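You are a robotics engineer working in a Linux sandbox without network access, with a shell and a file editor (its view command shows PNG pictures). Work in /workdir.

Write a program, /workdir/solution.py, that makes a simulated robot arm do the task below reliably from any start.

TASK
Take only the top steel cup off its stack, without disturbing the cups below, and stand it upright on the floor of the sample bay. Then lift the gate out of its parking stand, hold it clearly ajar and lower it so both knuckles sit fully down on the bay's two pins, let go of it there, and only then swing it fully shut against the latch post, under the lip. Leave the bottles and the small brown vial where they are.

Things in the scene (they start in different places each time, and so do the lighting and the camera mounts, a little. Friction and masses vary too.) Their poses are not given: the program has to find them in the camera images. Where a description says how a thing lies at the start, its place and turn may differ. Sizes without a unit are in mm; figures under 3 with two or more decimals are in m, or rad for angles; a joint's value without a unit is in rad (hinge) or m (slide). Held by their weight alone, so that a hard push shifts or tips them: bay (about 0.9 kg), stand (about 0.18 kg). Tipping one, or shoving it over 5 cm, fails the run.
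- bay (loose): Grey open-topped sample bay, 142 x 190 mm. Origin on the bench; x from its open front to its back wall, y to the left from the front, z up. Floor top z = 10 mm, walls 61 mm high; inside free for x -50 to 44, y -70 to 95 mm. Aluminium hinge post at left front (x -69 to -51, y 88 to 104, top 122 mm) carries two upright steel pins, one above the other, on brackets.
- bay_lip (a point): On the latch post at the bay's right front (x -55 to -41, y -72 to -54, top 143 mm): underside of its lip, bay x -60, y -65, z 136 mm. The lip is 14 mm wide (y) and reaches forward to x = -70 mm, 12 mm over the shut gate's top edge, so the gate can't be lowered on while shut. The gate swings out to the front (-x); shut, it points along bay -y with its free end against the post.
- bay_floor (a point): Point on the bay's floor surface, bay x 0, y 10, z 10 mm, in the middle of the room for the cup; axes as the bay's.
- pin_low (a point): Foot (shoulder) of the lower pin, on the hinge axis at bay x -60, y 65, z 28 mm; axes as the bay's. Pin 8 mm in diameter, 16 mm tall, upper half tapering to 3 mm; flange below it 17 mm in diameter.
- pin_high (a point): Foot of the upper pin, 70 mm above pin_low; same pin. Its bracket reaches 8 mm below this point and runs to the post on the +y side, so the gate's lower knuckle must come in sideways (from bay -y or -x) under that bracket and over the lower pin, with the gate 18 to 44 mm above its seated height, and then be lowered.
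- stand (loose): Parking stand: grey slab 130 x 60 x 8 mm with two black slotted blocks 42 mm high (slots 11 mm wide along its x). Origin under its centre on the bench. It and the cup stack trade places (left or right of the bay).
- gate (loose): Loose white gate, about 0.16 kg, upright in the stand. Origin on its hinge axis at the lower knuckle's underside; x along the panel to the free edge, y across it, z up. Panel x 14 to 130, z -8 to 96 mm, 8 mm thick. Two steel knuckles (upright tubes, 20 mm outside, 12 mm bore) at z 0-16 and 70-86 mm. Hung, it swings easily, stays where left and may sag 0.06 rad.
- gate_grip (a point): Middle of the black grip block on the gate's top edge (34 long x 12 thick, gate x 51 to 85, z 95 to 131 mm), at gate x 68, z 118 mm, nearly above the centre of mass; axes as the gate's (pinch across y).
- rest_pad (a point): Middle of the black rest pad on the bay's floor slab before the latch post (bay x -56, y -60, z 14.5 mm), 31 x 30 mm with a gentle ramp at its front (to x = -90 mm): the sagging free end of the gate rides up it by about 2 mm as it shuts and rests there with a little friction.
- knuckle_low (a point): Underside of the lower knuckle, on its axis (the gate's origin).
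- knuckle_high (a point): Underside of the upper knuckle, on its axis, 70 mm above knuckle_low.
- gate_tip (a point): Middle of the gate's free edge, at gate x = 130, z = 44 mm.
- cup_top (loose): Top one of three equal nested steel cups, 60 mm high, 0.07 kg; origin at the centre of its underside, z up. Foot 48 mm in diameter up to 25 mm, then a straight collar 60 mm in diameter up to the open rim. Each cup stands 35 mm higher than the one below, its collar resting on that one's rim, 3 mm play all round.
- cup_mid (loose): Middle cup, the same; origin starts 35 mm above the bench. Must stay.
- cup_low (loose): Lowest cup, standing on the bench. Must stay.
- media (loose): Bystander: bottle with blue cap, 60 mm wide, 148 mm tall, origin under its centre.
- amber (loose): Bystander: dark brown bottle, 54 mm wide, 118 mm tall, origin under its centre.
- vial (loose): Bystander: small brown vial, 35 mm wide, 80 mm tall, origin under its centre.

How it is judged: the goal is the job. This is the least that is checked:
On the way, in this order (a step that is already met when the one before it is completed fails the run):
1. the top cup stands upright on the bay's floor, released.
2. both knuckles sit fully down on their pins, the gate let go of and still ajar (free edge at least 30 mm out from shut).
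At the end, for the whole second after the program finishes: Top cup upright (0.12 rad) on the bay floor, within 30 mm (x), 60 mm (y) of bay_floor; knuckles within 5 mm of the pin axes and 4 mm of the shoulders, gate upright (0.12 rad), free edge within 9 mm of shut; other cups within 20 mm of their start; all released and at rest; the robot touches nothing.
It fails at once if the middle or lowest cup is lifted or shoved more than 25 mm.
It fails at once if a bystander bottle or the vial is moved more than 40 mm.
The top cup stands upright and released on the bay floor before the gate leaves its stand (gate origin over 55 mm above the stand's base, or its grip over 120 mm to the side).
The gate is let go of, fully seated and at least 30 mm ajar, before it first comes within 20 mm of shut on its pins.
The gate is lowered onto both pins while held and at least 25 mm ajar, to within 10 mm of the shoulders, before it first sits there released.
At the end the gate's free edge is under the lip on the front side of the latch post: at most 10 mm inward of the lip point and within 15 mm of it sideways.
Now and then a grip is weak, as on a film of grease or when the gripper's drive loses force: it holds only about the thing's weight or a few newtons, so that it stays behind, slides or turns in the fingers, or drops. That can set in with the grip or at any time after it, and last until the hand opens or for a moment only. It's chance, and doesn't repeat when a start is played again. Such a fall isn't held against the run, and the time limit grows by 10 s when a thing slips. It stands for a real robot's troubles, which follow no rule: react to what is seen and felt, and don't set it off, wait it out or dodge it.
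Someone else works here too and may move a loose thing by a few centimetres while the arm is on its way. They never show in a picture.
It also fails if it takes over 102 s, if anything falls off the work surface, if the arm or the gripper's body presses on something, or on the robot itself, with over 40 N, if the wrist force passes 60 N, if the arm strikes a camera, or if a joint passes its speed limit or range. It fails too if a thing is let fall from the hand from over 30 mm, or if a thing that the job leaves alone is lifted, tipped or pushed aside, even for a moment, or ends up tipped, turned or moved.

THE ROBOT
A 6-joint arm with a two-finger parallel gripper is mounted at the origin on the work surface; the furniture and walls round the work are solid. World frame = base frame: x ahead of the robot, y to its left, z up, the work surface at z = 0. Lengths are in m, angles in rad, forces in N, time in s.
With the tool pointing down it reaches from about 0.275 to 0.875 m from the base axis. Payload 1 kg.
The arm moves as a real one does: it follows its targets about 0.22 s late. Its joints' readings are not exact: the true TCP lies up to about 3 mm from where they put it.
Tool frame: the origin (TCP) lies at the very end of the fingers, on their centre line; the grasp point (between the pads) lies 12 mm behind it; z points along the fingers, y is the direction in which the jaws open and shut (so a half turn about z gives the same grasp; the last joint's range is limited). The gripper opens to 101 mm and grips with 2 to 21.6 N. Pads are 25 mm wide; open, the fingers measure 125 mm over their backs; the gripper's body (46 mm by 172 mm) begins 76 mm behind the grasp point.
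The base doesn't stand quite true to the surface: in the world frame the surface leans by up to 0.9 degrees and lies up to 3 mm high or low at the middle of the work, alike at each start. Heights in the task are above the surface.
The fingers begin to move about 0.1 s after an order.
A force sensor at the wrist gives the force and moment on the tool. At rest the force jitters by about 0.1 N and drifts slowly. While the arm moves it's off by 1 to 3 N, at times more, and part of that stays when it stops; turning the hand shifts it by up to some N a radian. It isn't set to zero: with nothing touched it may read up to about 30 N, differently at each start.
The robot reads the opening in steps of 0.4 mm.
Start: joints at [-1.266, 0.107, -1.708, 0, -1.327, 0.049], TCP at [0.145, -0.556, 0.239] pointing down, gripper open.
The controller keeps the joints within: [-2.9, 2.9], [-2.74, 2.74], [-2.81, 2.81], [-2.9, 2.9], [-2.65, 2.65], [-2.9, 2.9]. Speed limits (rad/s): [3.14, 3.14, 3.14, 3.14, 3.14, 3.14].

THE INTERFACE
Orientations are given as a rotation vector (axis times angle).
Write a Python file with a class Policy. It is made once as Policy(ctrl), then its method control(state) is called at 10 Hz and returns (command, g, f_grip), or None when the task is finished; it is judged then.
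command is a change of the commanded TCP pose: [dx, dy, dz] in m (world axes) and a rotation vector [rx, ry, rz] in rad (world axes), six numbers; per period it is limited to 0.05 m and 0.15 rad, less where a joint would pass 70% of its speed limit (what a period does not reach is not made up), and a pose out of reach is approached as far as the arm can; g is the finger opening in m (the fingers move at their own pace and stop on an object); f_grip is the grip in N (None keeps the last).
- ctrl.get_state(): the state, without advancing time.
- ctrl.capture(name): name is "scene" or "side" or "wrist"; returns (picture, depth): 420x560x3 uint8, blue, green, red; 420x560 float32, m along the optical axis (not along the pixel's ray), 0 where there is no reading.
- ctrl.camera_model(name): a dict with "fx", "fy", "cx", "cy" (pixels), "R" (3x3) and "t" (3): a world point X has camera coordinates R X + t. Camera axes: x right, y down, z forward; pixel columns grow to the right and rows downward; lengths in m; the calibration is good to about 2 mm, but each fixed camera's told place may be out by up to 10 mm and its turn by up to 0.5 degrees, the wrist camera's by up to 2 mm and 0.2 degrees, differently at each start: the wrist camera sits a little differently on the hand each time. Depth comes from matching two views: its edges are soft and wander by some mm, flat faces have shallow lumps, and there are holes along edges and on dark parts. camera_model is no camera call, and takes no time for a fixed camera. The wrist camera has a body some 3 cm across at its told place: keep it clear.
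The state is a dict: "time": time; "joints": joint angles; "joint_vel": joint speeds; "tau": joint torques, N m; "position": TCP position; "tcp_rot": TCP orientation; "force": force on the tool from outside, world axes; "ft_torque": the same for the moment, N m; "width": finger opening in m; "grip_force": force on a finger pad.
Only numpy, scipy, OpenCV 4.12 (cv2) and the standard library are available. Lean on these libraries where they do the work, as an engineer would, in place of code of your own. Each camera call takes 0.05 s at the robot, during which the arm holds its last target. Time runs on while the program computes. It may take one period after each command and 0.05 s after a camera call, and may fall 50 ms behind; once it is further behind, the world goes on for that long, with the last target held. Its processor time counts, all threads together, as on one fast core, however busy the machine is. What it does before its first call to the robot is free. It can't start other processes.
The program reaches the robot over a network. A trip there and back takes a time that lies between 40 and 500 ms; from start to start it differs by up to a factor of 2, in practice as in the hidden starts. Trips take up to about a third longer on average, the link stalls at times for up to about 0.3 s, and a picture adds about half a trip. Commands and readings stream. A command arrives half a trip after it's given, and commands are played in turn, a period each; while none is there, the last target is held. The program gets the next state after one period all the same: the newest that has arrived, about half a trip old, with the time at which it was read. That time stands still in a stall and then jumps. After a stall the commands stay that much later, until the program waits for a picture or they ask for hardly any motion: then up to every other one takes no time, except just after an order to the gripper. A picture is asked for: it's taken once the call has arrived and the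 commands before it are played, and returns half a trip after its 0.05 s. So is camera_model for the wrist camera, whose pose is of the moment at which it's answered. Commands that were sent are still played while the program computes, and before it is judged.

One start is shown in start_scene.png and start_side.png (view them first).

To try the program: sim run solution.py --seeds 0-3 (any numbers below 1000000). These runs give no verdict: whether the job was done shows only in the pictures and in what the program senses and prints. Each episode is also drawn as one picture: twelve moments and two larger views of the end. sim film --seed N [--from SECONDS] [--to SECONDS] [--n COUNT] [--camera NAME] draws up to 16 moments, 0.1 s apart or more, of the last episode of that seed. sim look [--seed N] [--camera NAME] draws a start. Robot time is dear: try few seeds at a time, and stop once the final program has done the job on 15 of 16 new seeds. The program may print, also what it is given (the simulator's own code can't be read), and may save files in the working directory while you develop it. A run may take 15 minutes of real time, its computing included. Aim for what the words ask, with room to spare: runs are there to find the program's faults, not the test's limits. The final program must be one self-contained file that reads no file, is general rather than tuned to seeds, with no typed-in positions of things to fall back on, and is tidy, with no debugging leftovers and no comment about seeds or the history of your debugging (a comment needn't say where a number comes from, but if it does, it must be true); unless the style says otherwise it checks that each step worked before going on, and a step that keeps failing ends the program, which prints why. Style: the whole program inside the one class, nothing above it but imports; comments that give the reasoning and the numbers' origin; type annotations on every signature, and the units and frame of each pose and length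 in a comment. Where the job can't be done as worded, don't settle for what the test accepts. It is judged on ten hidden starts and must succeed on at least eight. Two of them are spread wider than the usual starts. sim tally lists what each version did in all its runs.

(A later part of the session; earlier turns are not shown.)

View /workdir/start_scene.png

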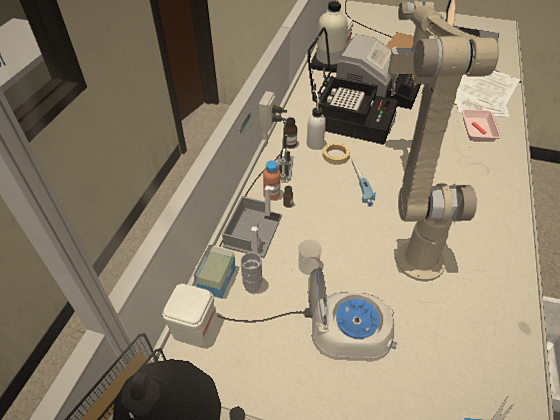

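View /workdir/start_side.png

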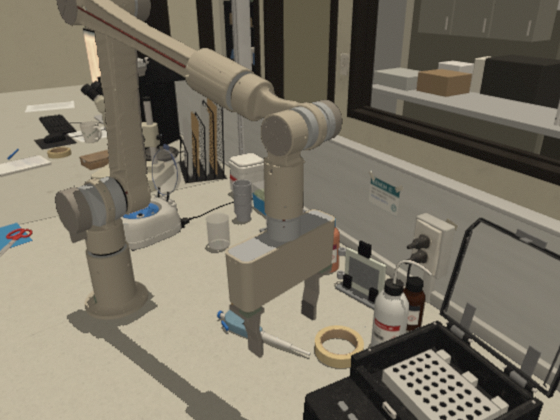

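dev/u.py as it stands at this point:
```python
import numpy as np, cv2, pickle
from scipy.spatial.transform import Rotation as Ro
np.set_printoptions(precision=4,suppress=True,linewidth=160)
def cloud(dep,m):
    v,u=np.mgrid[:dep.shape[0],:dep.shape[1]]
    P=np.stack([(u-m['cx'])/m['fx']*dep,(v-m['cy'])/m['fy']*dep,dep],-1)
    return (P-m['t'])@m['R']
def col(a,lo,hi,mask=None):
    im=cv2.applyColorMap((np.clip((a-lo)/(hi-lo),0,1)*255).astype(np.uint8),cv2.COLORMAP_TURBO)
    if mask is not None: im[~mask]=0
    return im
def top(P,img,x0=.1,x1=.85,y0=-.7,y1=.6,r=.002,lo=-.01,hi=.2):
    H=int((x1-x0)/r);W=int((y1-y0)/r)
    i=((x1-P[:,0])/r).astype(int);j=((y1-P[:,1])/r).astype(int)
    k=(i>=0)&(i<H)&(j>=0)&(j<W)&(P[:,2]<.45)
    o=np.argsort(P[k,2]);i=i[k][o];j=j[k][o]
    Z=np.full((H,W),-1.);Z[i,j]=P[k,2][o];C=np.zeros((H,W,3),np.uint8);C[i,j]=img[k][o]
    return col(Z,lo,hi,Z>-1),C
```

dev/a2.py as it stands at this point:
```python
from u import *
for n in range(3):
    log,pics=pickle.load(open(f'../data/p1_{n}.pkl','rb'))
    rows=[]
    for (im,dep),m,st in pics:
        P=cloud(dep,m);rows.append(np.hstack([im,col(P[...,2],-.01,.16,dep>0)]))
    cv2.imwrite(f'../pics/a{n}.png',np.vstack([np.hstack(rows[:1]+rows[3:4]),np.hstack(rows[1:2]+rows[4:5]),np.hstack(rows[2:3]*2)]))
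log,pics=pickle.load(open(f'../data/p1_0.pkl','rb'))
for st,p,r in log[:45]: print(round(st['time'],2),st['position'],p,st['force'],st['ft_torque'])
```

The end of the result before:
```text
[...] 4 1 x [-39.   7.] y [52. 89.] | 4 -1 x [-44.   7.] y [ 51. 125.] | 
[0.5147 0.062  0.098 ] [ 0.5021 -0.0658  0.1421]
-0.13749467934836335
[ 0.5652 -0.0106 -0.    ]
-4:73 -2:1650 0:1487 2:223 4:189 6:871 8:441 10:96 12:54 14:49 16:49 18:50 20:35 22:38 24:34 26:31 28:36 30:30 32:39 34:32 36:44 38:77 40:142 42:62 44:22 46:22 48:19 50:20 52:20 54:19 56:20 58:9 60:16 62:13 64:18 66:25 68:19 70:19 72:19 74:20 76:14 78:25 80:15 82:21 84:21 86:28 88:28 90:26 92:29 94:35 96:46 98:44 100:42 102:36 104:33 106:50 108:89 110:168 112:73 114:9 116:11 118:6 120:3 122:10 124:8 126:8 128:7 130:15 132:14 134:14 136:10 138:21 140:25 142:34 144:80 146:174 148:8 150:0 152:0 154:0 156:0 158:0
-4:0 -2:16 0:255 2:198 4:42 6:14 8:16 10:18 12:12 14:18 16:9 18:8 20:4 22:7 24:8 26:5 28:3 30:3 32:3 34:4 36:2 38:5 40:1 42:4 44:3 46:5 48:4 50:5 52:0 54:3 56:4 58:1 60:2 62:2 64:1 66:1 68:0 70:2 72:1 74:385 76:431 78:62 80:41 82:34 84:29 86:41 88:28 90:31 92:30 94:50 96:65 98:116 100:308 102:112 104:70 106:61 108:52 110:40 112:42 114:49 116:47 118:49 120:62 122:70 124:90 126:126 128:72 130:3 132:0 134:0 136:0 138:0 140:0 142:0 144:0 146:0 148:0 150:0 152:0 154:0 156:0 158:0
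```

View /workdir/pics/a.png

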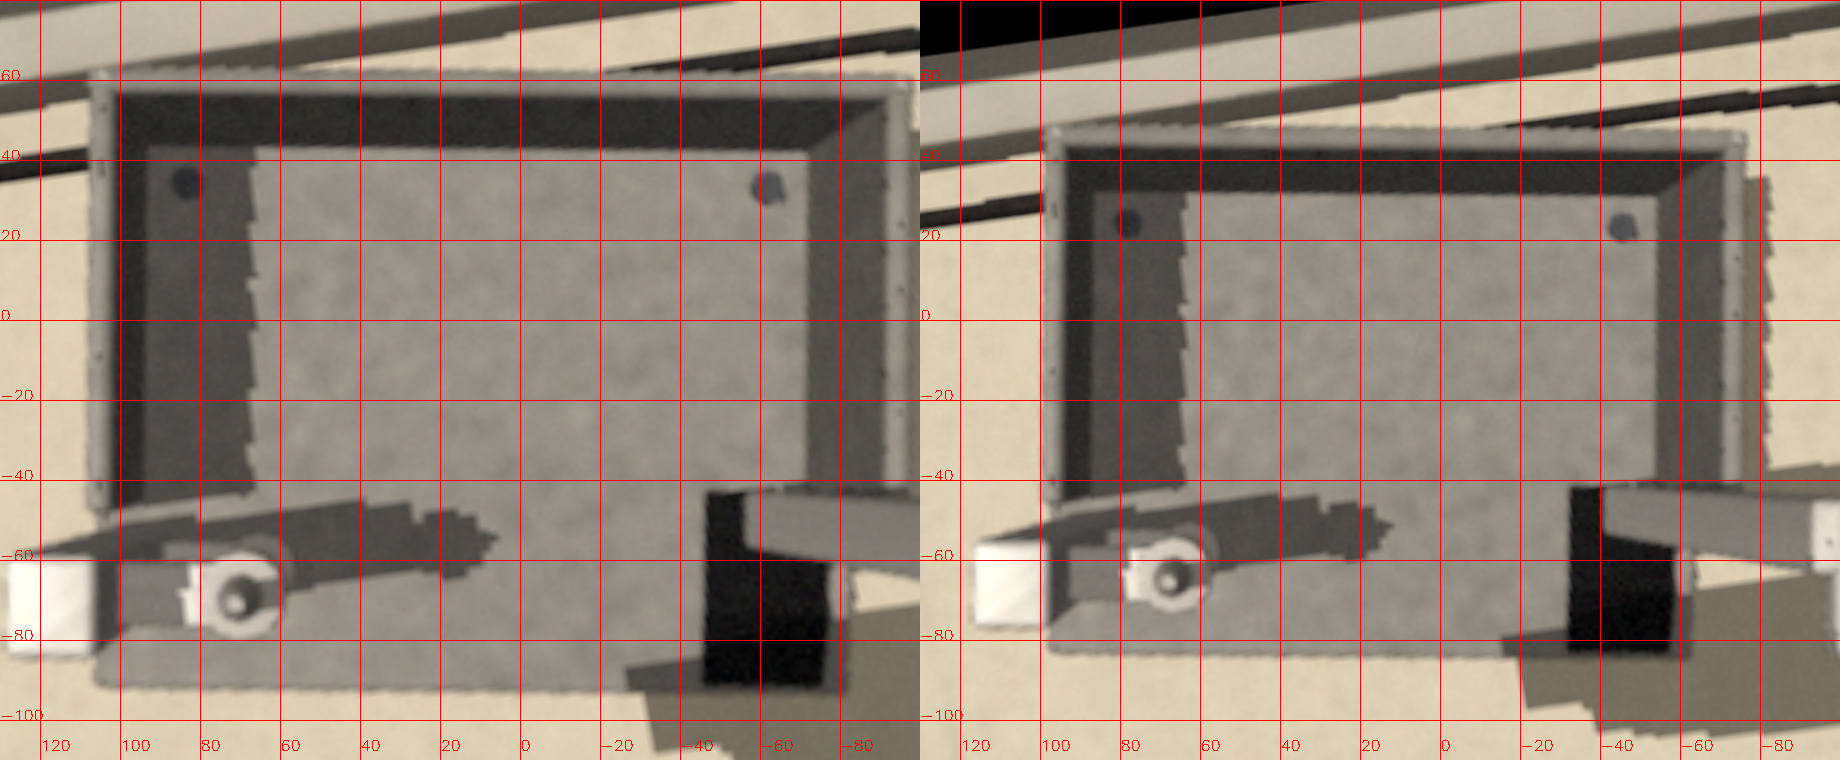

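```bash
cd /workdir/dev; cat > vis.py <<'E'
from types import SimpleNamespace
import cv2
import numpy as np
from scipy.ndimage import map_coordinates
from scipy.optimize import least_squares
from scipy.spatial.transform import Rotation


class Policy:
    BAY_BOXES = [(-91, 51, -82, 108, 0, 10), (44, 49, -75, 100, 10, 61), (-45, 49, 95, 100, 10, 61),
                 (-45, 49, -75, -70, 10, 61), (-69, -51, 88, 104, 10, 122), (-55, -41, -72, -54, 10, 143),
                 (-70, -55, -72, -58, 136, 143), (-66, -54, 65, 88, 90, 98), (-66, -54, 65, 88, 20, 28)]
    BAY_TUBES = [(-60, 65, 0, 8.5, 90, 98), (-60, 65, 0, 8.5, 20, 28), (-60, 65, 0, 4, 98, 106), (-60, 65, 0, 4, 28, 36),
                 (-60, 65, 0, 2.5, 106, 113), (-60, 65, 0, 2.5, 36, 43)]
    GATE_BOXES = [(14, 130, -4, 4, -8, 96), (51, 85, -6, 6, 95, 131)]
    GATE_TUBES = [(0, 0, 6, 10, 0, 16), (0, 0, 6, 10, 70, 86)]
    CUP_TUBES = [(0, 0, 0, 24, 0, 5), (0, 0, 21, 24, 0, 25), (0, 0, 21, 30, 25, 30), (0, 0, 27, 30, 25, 60)]

    def __init__(self):
        self.bay_shape = self.make_shape(self.BAY_BOXES, self.BAY_TUBES)
        self.gate_shape = self.make_shape(self.GATE_BOXES, self.GATE_TUBES)
        self.cup_shape = self.make_shape([], self.CUP_TUBES)
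        self.t_bay = self.make_template(self.bay_shape, self.pose(), np.radians(np.arange(-60, 61, 2.5)))
        self.t_gate = self.make_template(self.gate_shape, self.pose((0, 0, .016)), np.radians(np.arange(0, 360, 3)))
        self.t_cup = self.make_template(self.cup_shape, self.pose((0, 0, .070)), np.radians(np.arange(0, 360, 10)))

    @staticmethod
    def pose(xyz=(0, 0, 0), rotvec=(0, 0, 0)):
        T = np.eye(4)
        T[:3, :3] = Rotation.from_rotvec(rotvec).as_matrix()
        T[:3, 3] = xyz
        return T

    @staticmethod
    def apply(T, p):
        return np.asarray(p) @ T[:3, :3].T + T[:3, 3]

    @staticmethod
    def distance(shape, p):
        d = np.full(len(p), np.inf)
        x, y, z = p.T
        for x0, x1, y0, y1, z0, z1 in shape.boxes:
            a, b, c = np.maximum(x0 - x, x - x1), np.maximum(y0 - y, y - y1), np.maximum(z0 - z, z - z1)
            out = np.sqrt(np.maximum(a, 0) ** 2 + np.maximum(b, 0) ** 2 + np.maximum(c, 0) ** 2)
            d = np.minimum(d, out + np.minimum(np.maximum(np.maximum(a, b), c), 0))
        for cx, cy, r0, r1, z0, z1 in shape.tubes:
            r = np.sqrt((x - cx) ** 2 + (y - cy) ** 2)
            a, c = np.maximum(r0 - r, r - r1) if r0 else r - r1, np.maximum(z0 - z, z - z1)
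            d = np.minimum(d, np.sqrt(np.maximum(a, 0) ** 2 + np.maximum(c, 0) ** 2) + np.minimum(np.maximum(a, c), 0))
        return d

    def make_shape(self, boxes, tubes):
        shape = SimpleNamespace(boxes=np.reshape(boxes, (-1, 6)) / 1e3, tubes=np.reshape(tubes, (-1, 6)) / 1e3)
        edge, out, corners = [], [], []
        for x0, x1, y0, y1, z0, z1 in shape.boxes:
            corners += [(x0, y0, z0), (x1, y1, z1)]
            for a, b, n in (((x0, y0), (x1, y0), (0, -1)), ((x0, y1), (x1, y1), (0, 1)),
                            ((x0, y0), (x0, y1), (-1, 0)), ((x1, y0), (x1, y1), (1, 0))):
                count = int(np.clip(np.linalg.norm(np.subtract(a, b)) / .003, 3, 14))
                for s in (np.arange(count) + 1) / (count + 1):
                    edge.append((*np.add(a, s * np.subtract(b, a)), z1))
                    out.append((*n, 0))
        for cx, cy, r0, r1, z0, z1 in shape.tubes:
            corners += [(cx - r1, cy - r1, z0), (cx + r1, cy + r1, z1)]
            for r, sign in ((r0, -1), (r1, 1)):
                for a in np.linspace(0, 2 * np.pi, 24, endpoint=False) if r > .005 else ():
                    edge.append((cx + r * np.cos(a), cy + r * np.sin(a), z1))
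                    out.append((sign * np.cos(a), sign * np.sin(a), 0))
        edge, out = np.array(edge), np.array(out, float)
        real = (self.distance(shape, edge + .0015 * out - (0, 0, .0005)) > .001) & (self.distance(shape, edge - .001 * out + (0, 0, .001)) > .0005)
        shape.edge, shape.outward = edge[real], out[real]
        shape.lo, shape.hi = np.min(corners, 0), np.max(corners, 0)
        return shape

    def make_template(self, shape, rest, yaws):
        cell = .002
        box = self.apply(rest, np.stack(np.meshgrid(*zip(shape.lo, shape.hi)), -1).reshape(-1, 3))
        lo, hi = box.min(0) - (.02, .02, 0), box.max(0) + (.02, .02, 0)
        grid = np.stack(np.meshgrid(*[np.arange(a + cell / 2, b, cell) for a, b in zip(lo, hi)], indexing="ij"), -1)
        inside = self.distance(shape, self.apply(np.linalg.inv(rest), grid.reshape(-1, 3))).reshape(grid.shape[:3]) < 1e-4
        top = np.max(inside * (grid[..., 2] + cell / 2), -1).astype(np.float32)
        near, far = (cv2.dilate(top, cv2.getStructuringElement(cv2.MORPH_ELLIPSE, (n, n))) for n in (9, 13))
        core = top >= cv2.dilate(top, np.ones((3, 3))) - .003
        xy = grid[:, :, 0, :2]
        rng = np.random.default_rng(0)
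        def spread(points, count):
            level = np.round(points[:, 2] / .012)
            chance = 1 / np.array([np.sum(level == k) for k in level]) ** .8
            return points[rng.choice(len(points), count, replace=False, p=chance / chance.sum())]
        solid = spread(np.dstack([xy, top])[core & (top > 0)], 48)
        air = spread(np.dstack([xy, far])[far > near + .007], 32)
        highest = np.dstack([xy, top])[top > top.max() - .001]
        anchor = highest[np.argmin(np.linalg.norm(highest - highest.mean(0), axis=1))]
        return SimpleNamespace(shape=shape, rest=rest, yaws=yaws, solid=solid, air=air, anchor=anchor)

    def make_view(self, image, depth, model):
        cam = np.linalg.inv(self.pose(model["t"], Rotation.from_matrix(model["R"]).as_rotvec()))
        focal, centre = np.array([model["fx"], model["fy"]]), np.array([model["cx"], model["cy"]])
        v, u = np.indices(depth.shape)
        points = self.apply(cam, np.dstack([(u - centre[0]) / focal[0] * depth, (v - centre[1]) / focal[1] * depth, depth])).astype(np.float32)
        valid = depth > 0
        flat = points[::4, ::4][valid[::4, ::4]].astype(float)
        plane = np.zeros(3)
        for band in (.012, .005, .003, .002):
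            A = np.c_[flat[:, :2], np.ones(len(flat))]
            on = abs(flat[:, 2] - A @ plane) < band
            plane = np.linalg.lstsq(A[on], flat[on, 2], rcond=None)[0]
        bench = self.pose((0, 0, plane[2]), (plane[1], -plane[0], 0))
        height = points[..., 2] - points[..., :2] @ plane[:2].astype(np.float32) - np.float32(plane[2])
        k = np.ones((3, 3), np.uint8)
        nearest = cv2.erode(np.where(valid, depth, 9).astype(np.float32), k)
        farthest = cv2.dilate(depth, k)
        sound = valid & (farthest - nearest < 10 * depth / focal[0])
        high = cv2.dilate(np.where(valid, height, -1).astype(np.float32), k)
        low = cv2.erode(np.where(valid, height, 1).astype(np.float32), k)
        colour = cv2.GaussianBlur(np.log(image.astype(np.float32).mean(2) + 10), (0, 0), .6)
        return SimpleNamespace(cam=cam, focal=focal, centre=centre, points=points, sound=sound, height=height, high=high, low=low,
                               nearest=nearest, bench=bench, grey=colour, image=image, depth=depth)

    def project(self, view, p):
        c = self.apply(np.linalg.inv(view.cam), p)
        return c[..., :2] / np.maximum(c[..., 2:], .01) * view.focal + view.centre, c[..., 2]

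    def lookup(self, view, image, p, outside):
        uv = np.rint(self.project(view, p)[0]).astype(int)
        u, v = np.clip(uv[..., 0], 0, image.shape[1] - 1), np.clip(uv[..., 1], 0, image.shape[0] - 1)
        return np.where((u == uv[..., 0]) & (v == uv[..., 1]), image[v, u], outside)

    def agreement(self, view, solid, air):
        hs, ha = solid[..., 2], air[..., 2]
        high, low = self.lookup(view, view.high, self.apply(view.bench, solid), np.nan), self.lookup(view, view.low, self.apply(view.bench, air), np.nan)
        match = (abs(high - hs) < .007).mean(-1)
        through = ((high < hs - .012) & (high > -1)).mean(-1)
        blocked = ((low > ha - .005) & (low < ha + .03)).mean(-1)
        return match - through - blocked

    def search(self, view, template):
        seeds = view.points[(abs(view.height - template.anchor[2]) < .005) & (view.depth > 0)]
        seeds = self.apply(np.linalg.inv(view.bench), seeds)[:, :2]
        cells = np.unique(np.rint(seeds / .004).astype(np.int64) @ (1, 1 << 20), return_index=True)[1]
        seeds = np.c_[np.rint(seeds[cells] / .004) * .004, np.zeros(len(cells))]
        if not len(seeds):
            return None, -1
        turns = Rotation.from_euler("z", template.yaws).as_matrix()
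        shift = template.anchor * (1, 1, 0)
        solid, air = (np.einsum("kij,nj->kni", turns, s - shift) for s in (template.solid, template.air))
        i, k = (a.ravel() for a in np.indices((len(seeds), len(turns))))
        for count, keep in ((6, 3000), (48, 1)):
            score = self.agreement(view, seeds[i, None] + solid[k, :count], seeds[i, None] + air[k, :count * 2 // 3])
            best = np.argsort(-score)[:keep]
            i, k, score = i[best], k[best], score[best]
        return view.bench @ self.pose(seeds[i[0]], (0, 0, template.yaws[k[0]])) @ self.pose(-shift) @ template.rest, score[0]

    def find_edges(self, view, shape, T, reach):
        p = self.apply(T, shape.edge)
        uv, z = self.project(view, p)
        along = self.project(view, self.apply(T, shape.edge + 1e-4 * np.cross(shape.outward, (0, 0, 1))))[0] - uv
        normal = along[:, ::-1] * (1, -1) / np.linalg.norm(along, axis=1, keepdims=True)
        steps = np.arange(-reach - .5, reach + .51, .25)
        line = uv[:, None] + steps[:, None] * normal[:, None]
        profile = map_coordinates(view.grey, [line[..., 1], line[..., 0]], order=1, mode="nearest")
        slope = abs(profile[:, 4:] - profile[:, :-4])
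        peak = np.argmax(slope * np.exp(-.5 * (steps[2:-2] / reach) ** 2), 1)
        good = (abs(steps[2:-2][peak]) < reach - .1) & (slope.max(1) > .04) & (self.lookup(view, view.nearest, p, 0) > z - .008)
        return shape.edge[good], (uv + steps[2:-2][peak, None] * normal)[good], normal[good], z[good] / view.focal[0]

    def refine(self, view, shape, T, slack, edges=True):
        centre = (shape.lo + shape.hi) / 2
        cloud = view.points[view.sound & (view.height > .004)]
        cloud = cloud[(abs(self.apply(np.linalg.inv(T), cloud) - centre) < (shape.hi - shape.lo) / 2 + .015).all(1)]
        cloud = cloud[::len(cloud) // 4000 + 1]
        moved = lambda x: T @ self.pose(centre + x[:3], x[3:]) @ self.pose(-centre)
        x = np.zeros(6)
        for band, reach in ((.008, 0), (.004, 3.5), (.003, 2)):
            near = cloud[abs(self.distance(shape, self.apply(np.linalg.inv(moved(x)), cloud))) < band]
            near = near[::len(near) // 900 + 1]
            edge, pixel, normal, size = self.find_edges(view, shape, moved(x), reach or 1)
            use = edges and reach > 0
            def residual(x):
                M = moved(x)
                r = [self.distance(shape, self.apply(np.linalg.inv(M), near)) / .003, x / slack]
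                if use:
                    r.append(((self.project(view, self.apply(M, edge))[0] - pixel) * normal).sum(1) / 1.2)
                return np.concatenate(r)
            x = least_squares(residual, x, loss="soft_l1", f_scale=.5, x_scale=(.001,) * 3 + (.01,) * 3, max_nfev=7, ftol=1e-3).x
        return moved(x)
E
cat > a5.py <<'E'
from u import *
import time,glob
from vis import Policy
S=Policy()
def draw(im,view,shape,T,c,z):
    uv,_=S.project(view,S.apply(T,shape.edge))
    for p in uv: cv2.circle(im,tuple(np.rint((p+.5)*z-.5).astype(int).tolist()),1,c,-1)
for n in range(3):
    log,pics=pickle.load(open(f'../data/p1_{n}.pkl','rb'));out=[]
    for j,((im,dep),m,st) in enumerate(pics):
        t=time.process_time();v=S.make_view(im,dep,m);tv=time.process_time()-t
        o=cv2.resize(cv2.convertScaleAbs(im,alpha=1.6),None,fx=3,fy=3,interpolation=2)
        for nm,tp in dict(bay=S.t_bay,gate=S.t_gate,cup=S.t_cup).items():
            t=time.process_time();T,sc=S.search(v,tp);t1=time.process_time()-t;s=''
            if sc>.4:
                sl=np.array([.02,.02,.02,.001,.001,.1]) if nm!='gate' else np.array([.02,.02,.02,.05,.01,.1])
                t=time.process_time();T1=S.refine(v,tp.shape,T,sl,False);T2=S.refine(v,tp.shape,T,sl);t2=(time.process_time()-t)/2
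                f=lambda T:np.r_[T[:3,3]*1000,np.degrees(Ro.from_matrix((np.linalg.inv(v.bench)@T)[:3,:3]).as_euler('xyz'))].round(1)
                s=f'{f(T)} {f(T1)} {f(T2)} {t2:.2f}';draw(o,v,tp.shape,T2,(0,0,255),3)
            print(n,j,nm,f'{sc:.2f} {tv:.2f} {t1:.2f}',s)
        cv2.imwrite(f'../pics/o{n}{j}.png',o)
E
OMP_NUM_THREADS=1 python3 a5.py
```

```text
0 0 bay 0.59 0.01 0.03 [555.7 -20.8  -2.3   0.    0.   -7.5] [555.5 -16.6  -2.2  -0.    0.   -9.2] [556.5 -16.4  -2.1  -0.    0.   -9. ] 0.05
0 0 gate 0.90 0.01 0.05 [ 471.  -225.6   14.6    0.     0.  -105. ] [ 479.  -225.6   14.7    5.2    0.2 -103.8] [ 478.  -225.9   14.7    4.8    0.2 -103.5] 0.03
0 0 cup 0.22 0.01 0.03 
0 1 bay 0.82 0.01 0.03 [563.7 -12.9  -0.8   0.    0.   -7.5] [563.2 -12.3  -0.9  -0.    0.   -8.5] [562.9 -11.9  -0.9  -0.    0.   -8.2] 0.05
0 1 gate 0.50 0.01 0.06 [ 475.4 -220.7   16.1    0.     0.  -102. ] [ 478.5 -225.9   15.5    3.7   -0.2 -100.3] [ 476.9 -225.4   15.4    2.6   -0.2 -100.2] 0.03
0 1 cup 0.28 0.01 0.03 
0 2 bay 0.11 0.01 0.05 
0 2 gate 0.26 0.01 0.03 
0 2 cup 0.83 0.01 0.02 [ 474.5  309.1   70.8    0.     0.  -110. ] [ 474.4  310.5   70.     0.     0.  -110. ] [ 474.2  310.7   70.     0.     0.  -110. ] 0.03
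0 3 bay 0.83 0.01 0.01 [563.7 -12.9  -0.8   0.    0.   -7.5] [564.1 -12.1  -0.9  -0.    0.   -8.6] [564.  -11.4  -1.    0.   -0.   -8.3] 0.04
0 3 gate -0.15 0.01 0.02 
0 3 cup 0.00 0.01 0.01 
0 4 bay 0.78 0.01 0.02 [563.7 -12.9  -0.6   0.    0.   -7.5] [564.4 -12.3  -0.6  -0.    0.   -8.3] [563.8 -12.1  -0.7  -0.   -0.   -8.3] 0.05
0 4 gate 0.08 0.01 0.02 
0 4 cup 0.00 0.01 0.01 
1 0 bay 0.58 0.01 0.03 [573.2  21.4  -0.5   0.    0.    2.5] [574.6  23.1  -0.4  -0.    0.    1. ] [574.5  23.1  -0.4  -0.    0.    1.1] 0.05
1 0 gate 0.27 0.01 0.04 
1 0 cup 0.81 0.01 0.03 [ 465.  -329.5   69.3    0.     0.   -80. ] [ 465.5 -330.1   68.4    0.    -0.   -80. ] [ 465.3 -329.9   68.3    0.     0.   -80. ] 0.02
1 1 bay 0.85 0.01 0.03 [581.2  21.4  -0.1   0.    0.    2.5] [580.9  23.6  -0.1   0.   -0.    1.5] [580.6  23.7  -0.1  -0.   -0.    1.4] 0.05
1 1 gate 0.39 0.01 0.05 
1 1 cup 0.15 0.01 0.03 
1 2 bay 0.11 0.01 0.05 
1 2 gate 0.83 0.01 0.03 [425.1 389.   18.3   0.    0.  -90. ] [430.  389.6  18.2   4.   -0.1 -89.5] [428.1 389.2  17.3   2.9  -0.7 -89.4] 0.03
1 2 cup 0.16 0.01 0.02 
1 3 bay 0.79 0.01 0.01 [580.   19.   -0.2   0.    0.    0. ] [581.7  23.3  -0.3  -0.    0.    1.3] [581.8  23.8  -0.3  -0.    0.    1.4] 0.05
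1 3 gate -0.25 0.01 0.02 
1 3 cup 0.00 0.01 0.01 
1 4 bay 0.75 0.01 0.02 [581.2  21.4  -0.4   0.    0.    2.5] [581.6  23.3  -0.5  -0.    0.    1.5] [581.2  23.5  -0.6  -0.   -0.    1.4] 0.04
1 4 gate -0.10 0.01 0.02 
1 4 cup 0.02 0.01 0.01 
2 0 bay 0.75 0.01 0.03 [540.2 -40.2   1.2   0.    0.   10. ] [536.8 -38.    1.1   0.    0.    8. ] [538.9 -37.2   1.1   0.    0.    9.7] 0.07
2 0 gate 0.26 0.01 0.04 
2 0 cup 0.88 0.01 0.03 [ 460.6 -259.5   71.6    0.     0.  -150. ] [ 459.8 -259.2   70.2   -0.     0.  -150. ] [ 459.6 -258.9   70.2   -0.     0.  -150. ] 0.02
2 1 bay 0.71 0.01 0.03 [548.2 -36.2   2.1   0.    0.   10. ] [545.5 -35.7   2.1   0.    0.    9.5] [545.2 -35.5   2.1   0.    0.    9.8] 0.05
2 1 gate 0.68 0.01 0.05 [449.5 312.9  19.4   0.    0.  -87. ] [460.  317.6  18.6   4.4   0.  -90.6] [458.7 316.9  18.1   4.2  -0.2 -89.9] 0.03
2 1 cup 0.33 0.01 0.03 
2 2 bay 0.18 0.01 0.05 
2 2 gate 0.73 0.01 0.03 [453.5 316.9  19.8   0.    0.  -87. ] [461.6 319.   19.3   4.9  -0.  -86. ] [460.1 318.9  18.6   4.6  -0.6 -85.4] 0.03
2 2 cup 0.15 0.01 0.02 
2 3 bay 0.77 0.01 0.02 [548.2 -36.2   1.6   0.    0.   10. ] [546.  -35.4   1.5   0.    0.   10.1] [546.5 -35.    1.2   0.    0.    9.8] 0.05
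2 3 gate 0.38 0.01 0.02 
2 3 cup 0.10 0.01 0.01 
2 4 bay 0.90 0.01 0.02 [544.2 -36.2   1.7   0.    0.   10. ] [544.4 -35.6   1.5  -0.    0.    9.9] [544.  -35.4   1.4   0.    0.    9.8] 0.04
2 4 gate 0.08 0.01 0.02 
2 4 cup 0.00 0.01 0.01
```

View /workdir/pics/o00.png

View /workdir/pics/o24.png

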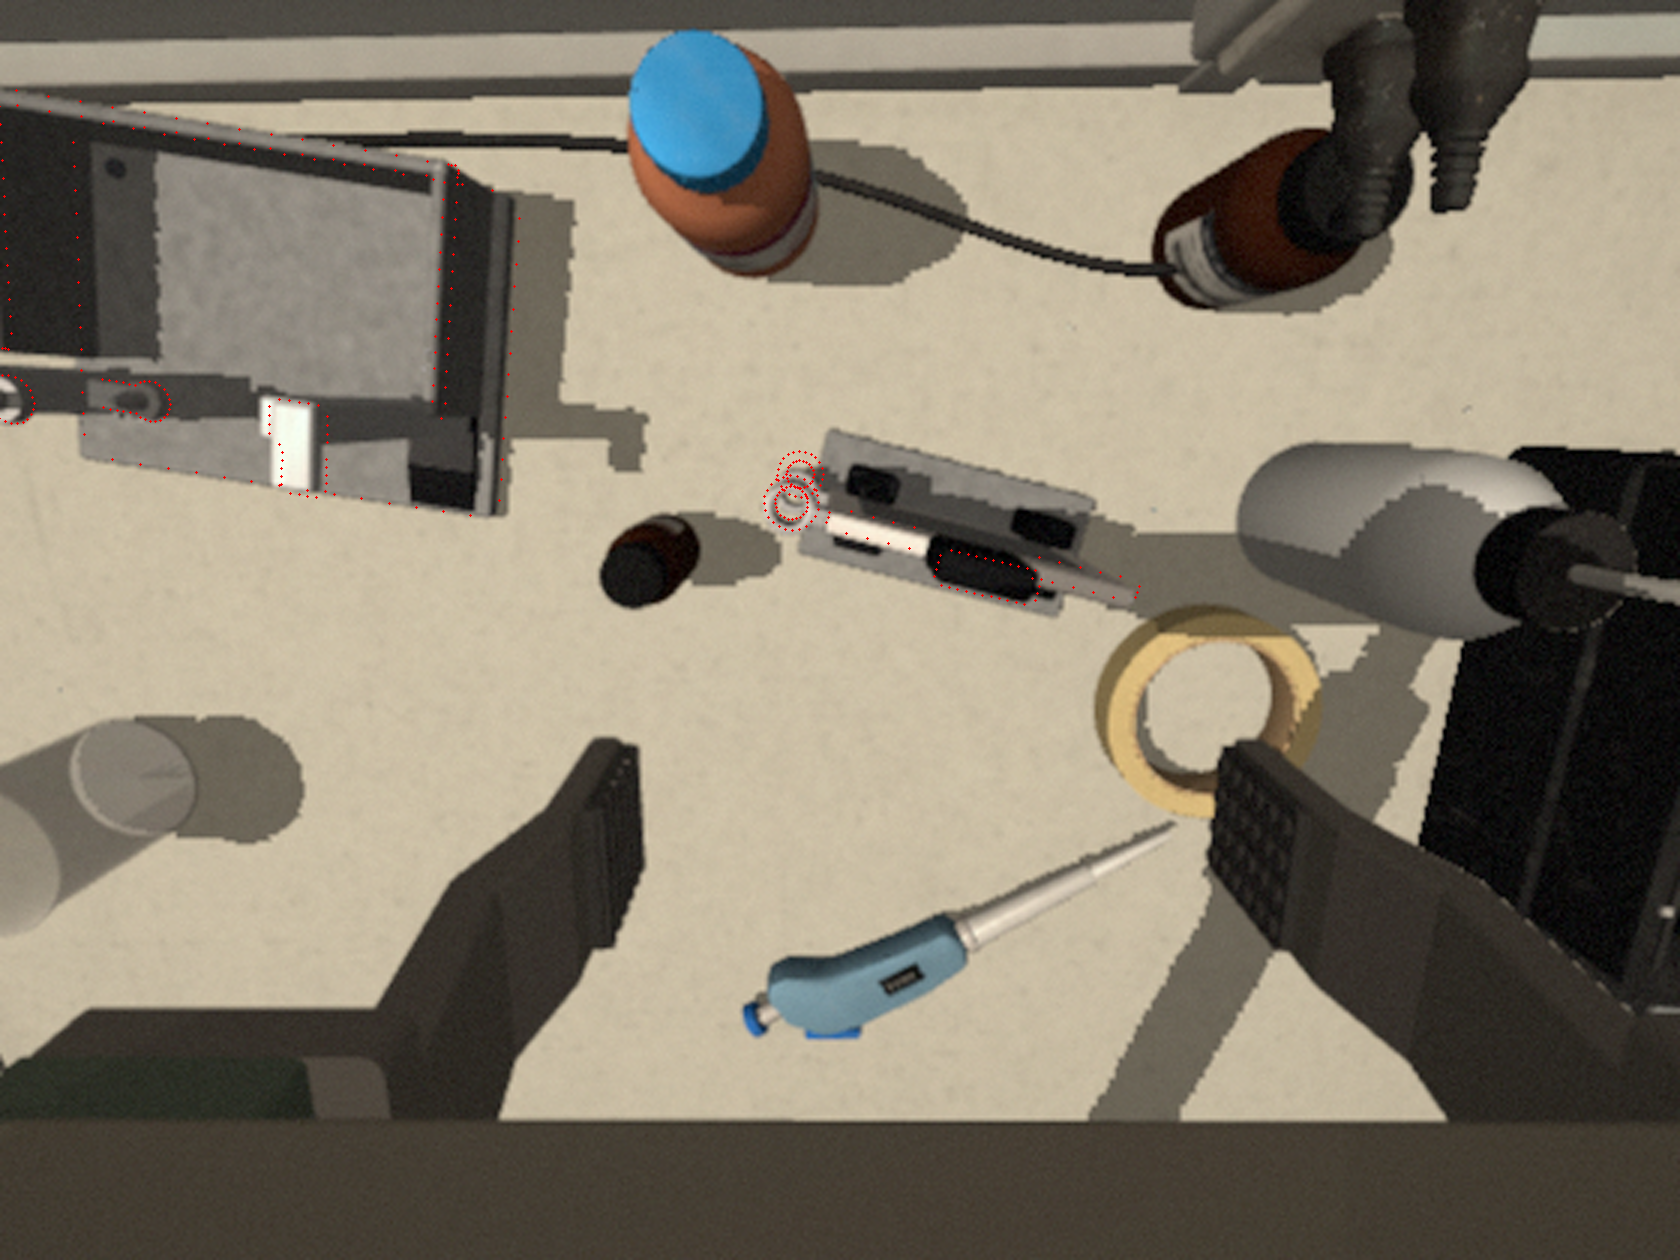

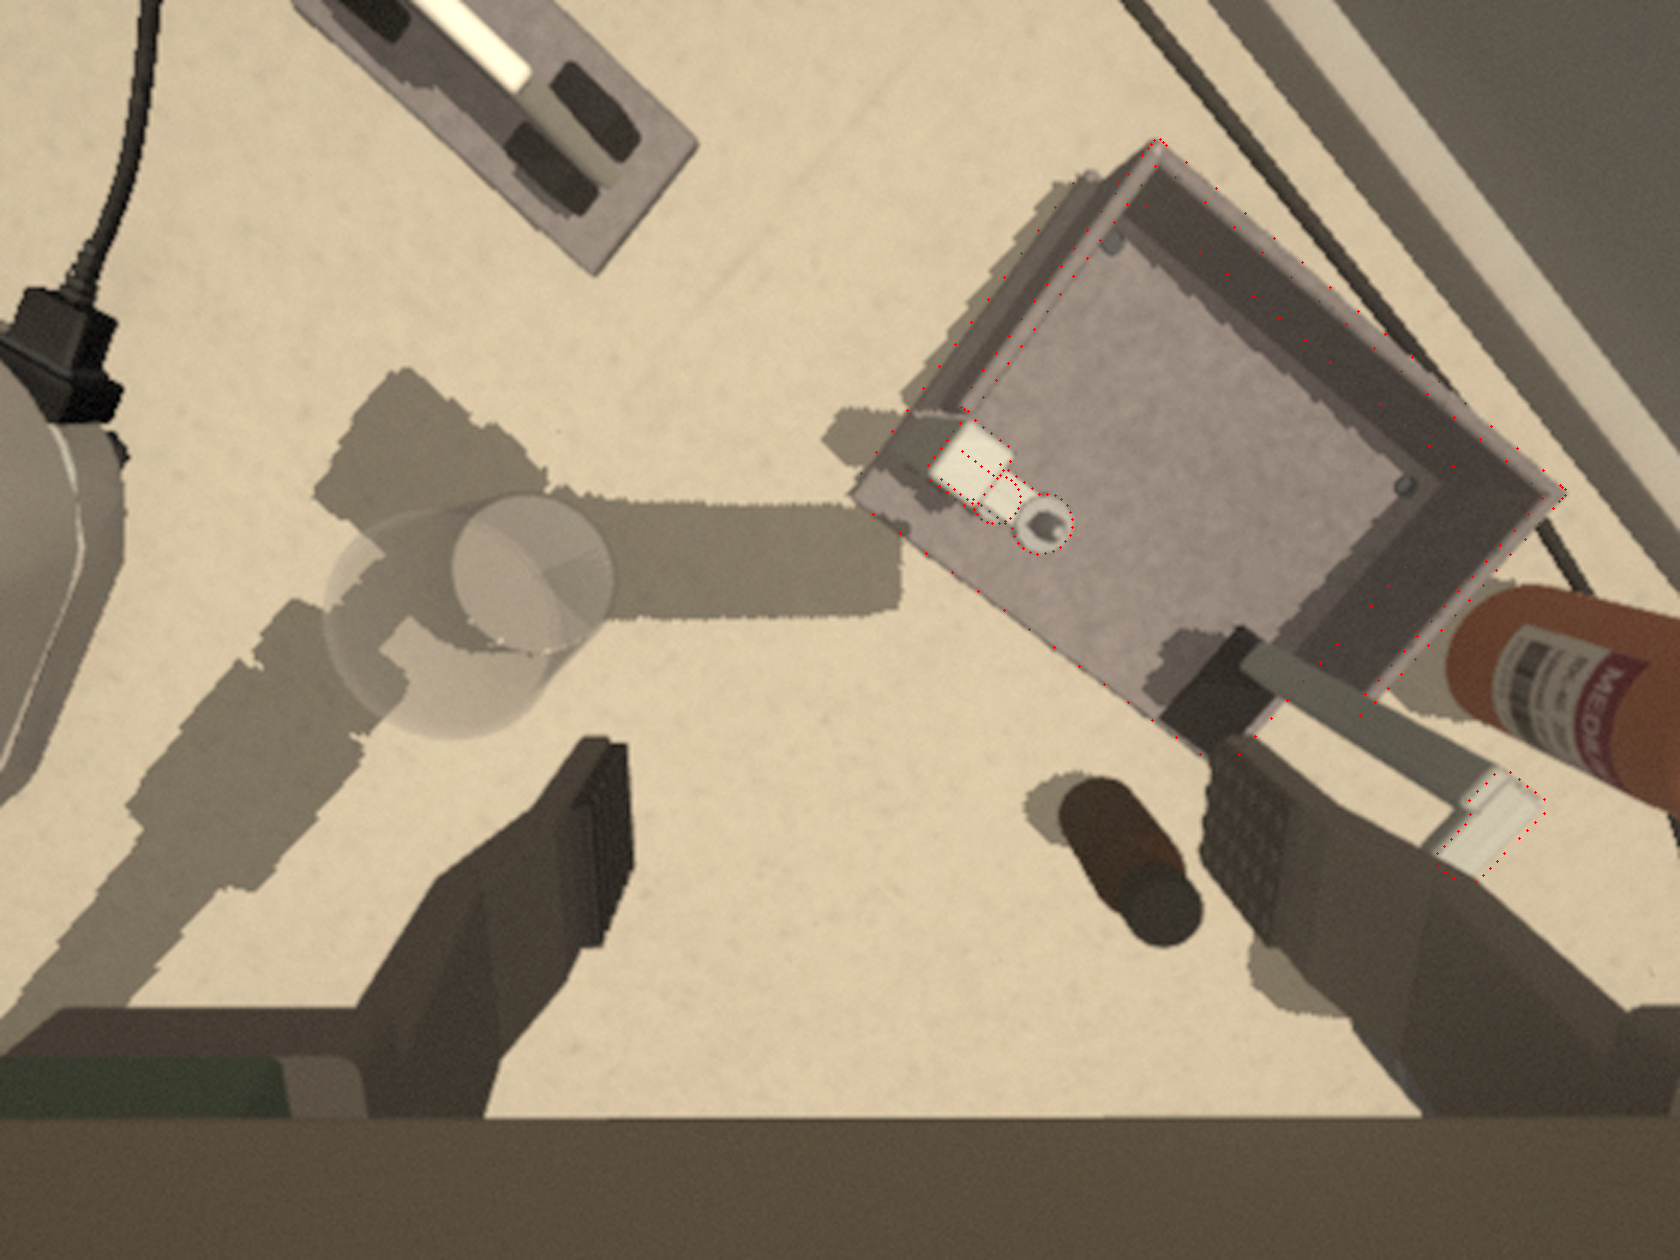

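```bash
cd /workdir/dev; cat > a6.py <<'E'
from u import *
log,pics=pickle.load(open(f'../data/p1_1.pkl','rb'))
outs=[]
for (im,dep),m,st in pics[:4]:
    print(m['fx'],m['cx'],m['cy'],st['position'])
    g=np.mgrid[680:300:-1,450:-450:-1].transpose(1,2,0)/1000
    X=np.concatenate([g,np.full(g.shape[:2]+(1,),0.005)],-1)
    C=X@m['R'].T+m['t'];u=(C[...,0]/C[...,2]*m['fx']+m['cx']).astype('f4');v=(C[...,1]/C[...,2]*m['fy']+m['cy']).astype('f4')
    a=cv2.remap(cv2.convertScaleAbs(im,alpha=1.7),u,v,1)
    a=cv2.resize(a,None,fx=2,fy=2)[:500]
    for x in range(400,681,50): cv2.line(a,(0,(680-x)*2),(1800,(680-x)*2),(0,0,255),1)
    for y in range(-400,451,100): cv2.line(a,((450-y)*2,0),((450-y)*2,760),(0,0,255),1)
    outs.append(a)
    P=cloud(dep,m)[dep>0]
    print([ (round(y,2),round(np.percentile(q[:,0],5),4)) for y in np.arange(-.3,.4,.1) for q in [P[(abs(P[:,1]-y)<.02)&(P[:,0]>.615)&(abs(P[:,2]-.033)<.012)]] if len(q)>20])
cv2.imwrite('../pics/a.png',np.vstack(outs))
E
python3 a6.py
```

View /workdir/pics/a.png

```text
303.93693184733456 276.07446548545744 210.98604073864777 [ 0.4412 -0.2561  0.2875]
[(np.float64(-0.3), np.float64(0.6326)), (np.float64(-0.2), np.float64(0.6304)), (np.float64(-0.1), np.float64(0.6283)), (np.float64(0.0), np.float64(0.6183)), (np.float64(0.1), np.float64(0.6165))]
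303.93693184733456 276.07446548545744 210.98604073864777 [ 0.4712 -0.0062  0.3075]
[(np.float64(-0.3), np.float64(0.6389)), (np.float64(-0.2), np.float64(0.6388)), (np.float64(-0.1), np.float64(0.6352)), (np.float64(0.0), np.float64(0.6251)), (np.float64(0.1), np.float64(0.6221)), (np.float64(0.2), np.float64(0.6257)), (np.float64(0.3), np.float64(0.6332))]
303.93693184733456 276.07446548545744 210.98604073864777 [0.4412 0.2738 0.2875]
[(np.float64(0.0), np.float64(0.6314)), (np.float64(0.1), np.float64(0.6297)), (np.float64(0.2), np.float64(0.6454)), (np.float64(0.3), np.float64(0.6366))]
303.93693184733456 276.07446548545744 210.98604073864777 [0.4712 0.024  0.2075]
[(np.float64(-0.2), np.float64(0.6379)), (np.float64(-0.1), np.float64(0.6357)), (np.float64(0.0), np.float64(0.6259)), (np.float64(0.1), np.float64(0.623)), (np.float64(0.2), np.float64(0.6228)), (np.float64(0.3), np.float64(0.6375))]
```

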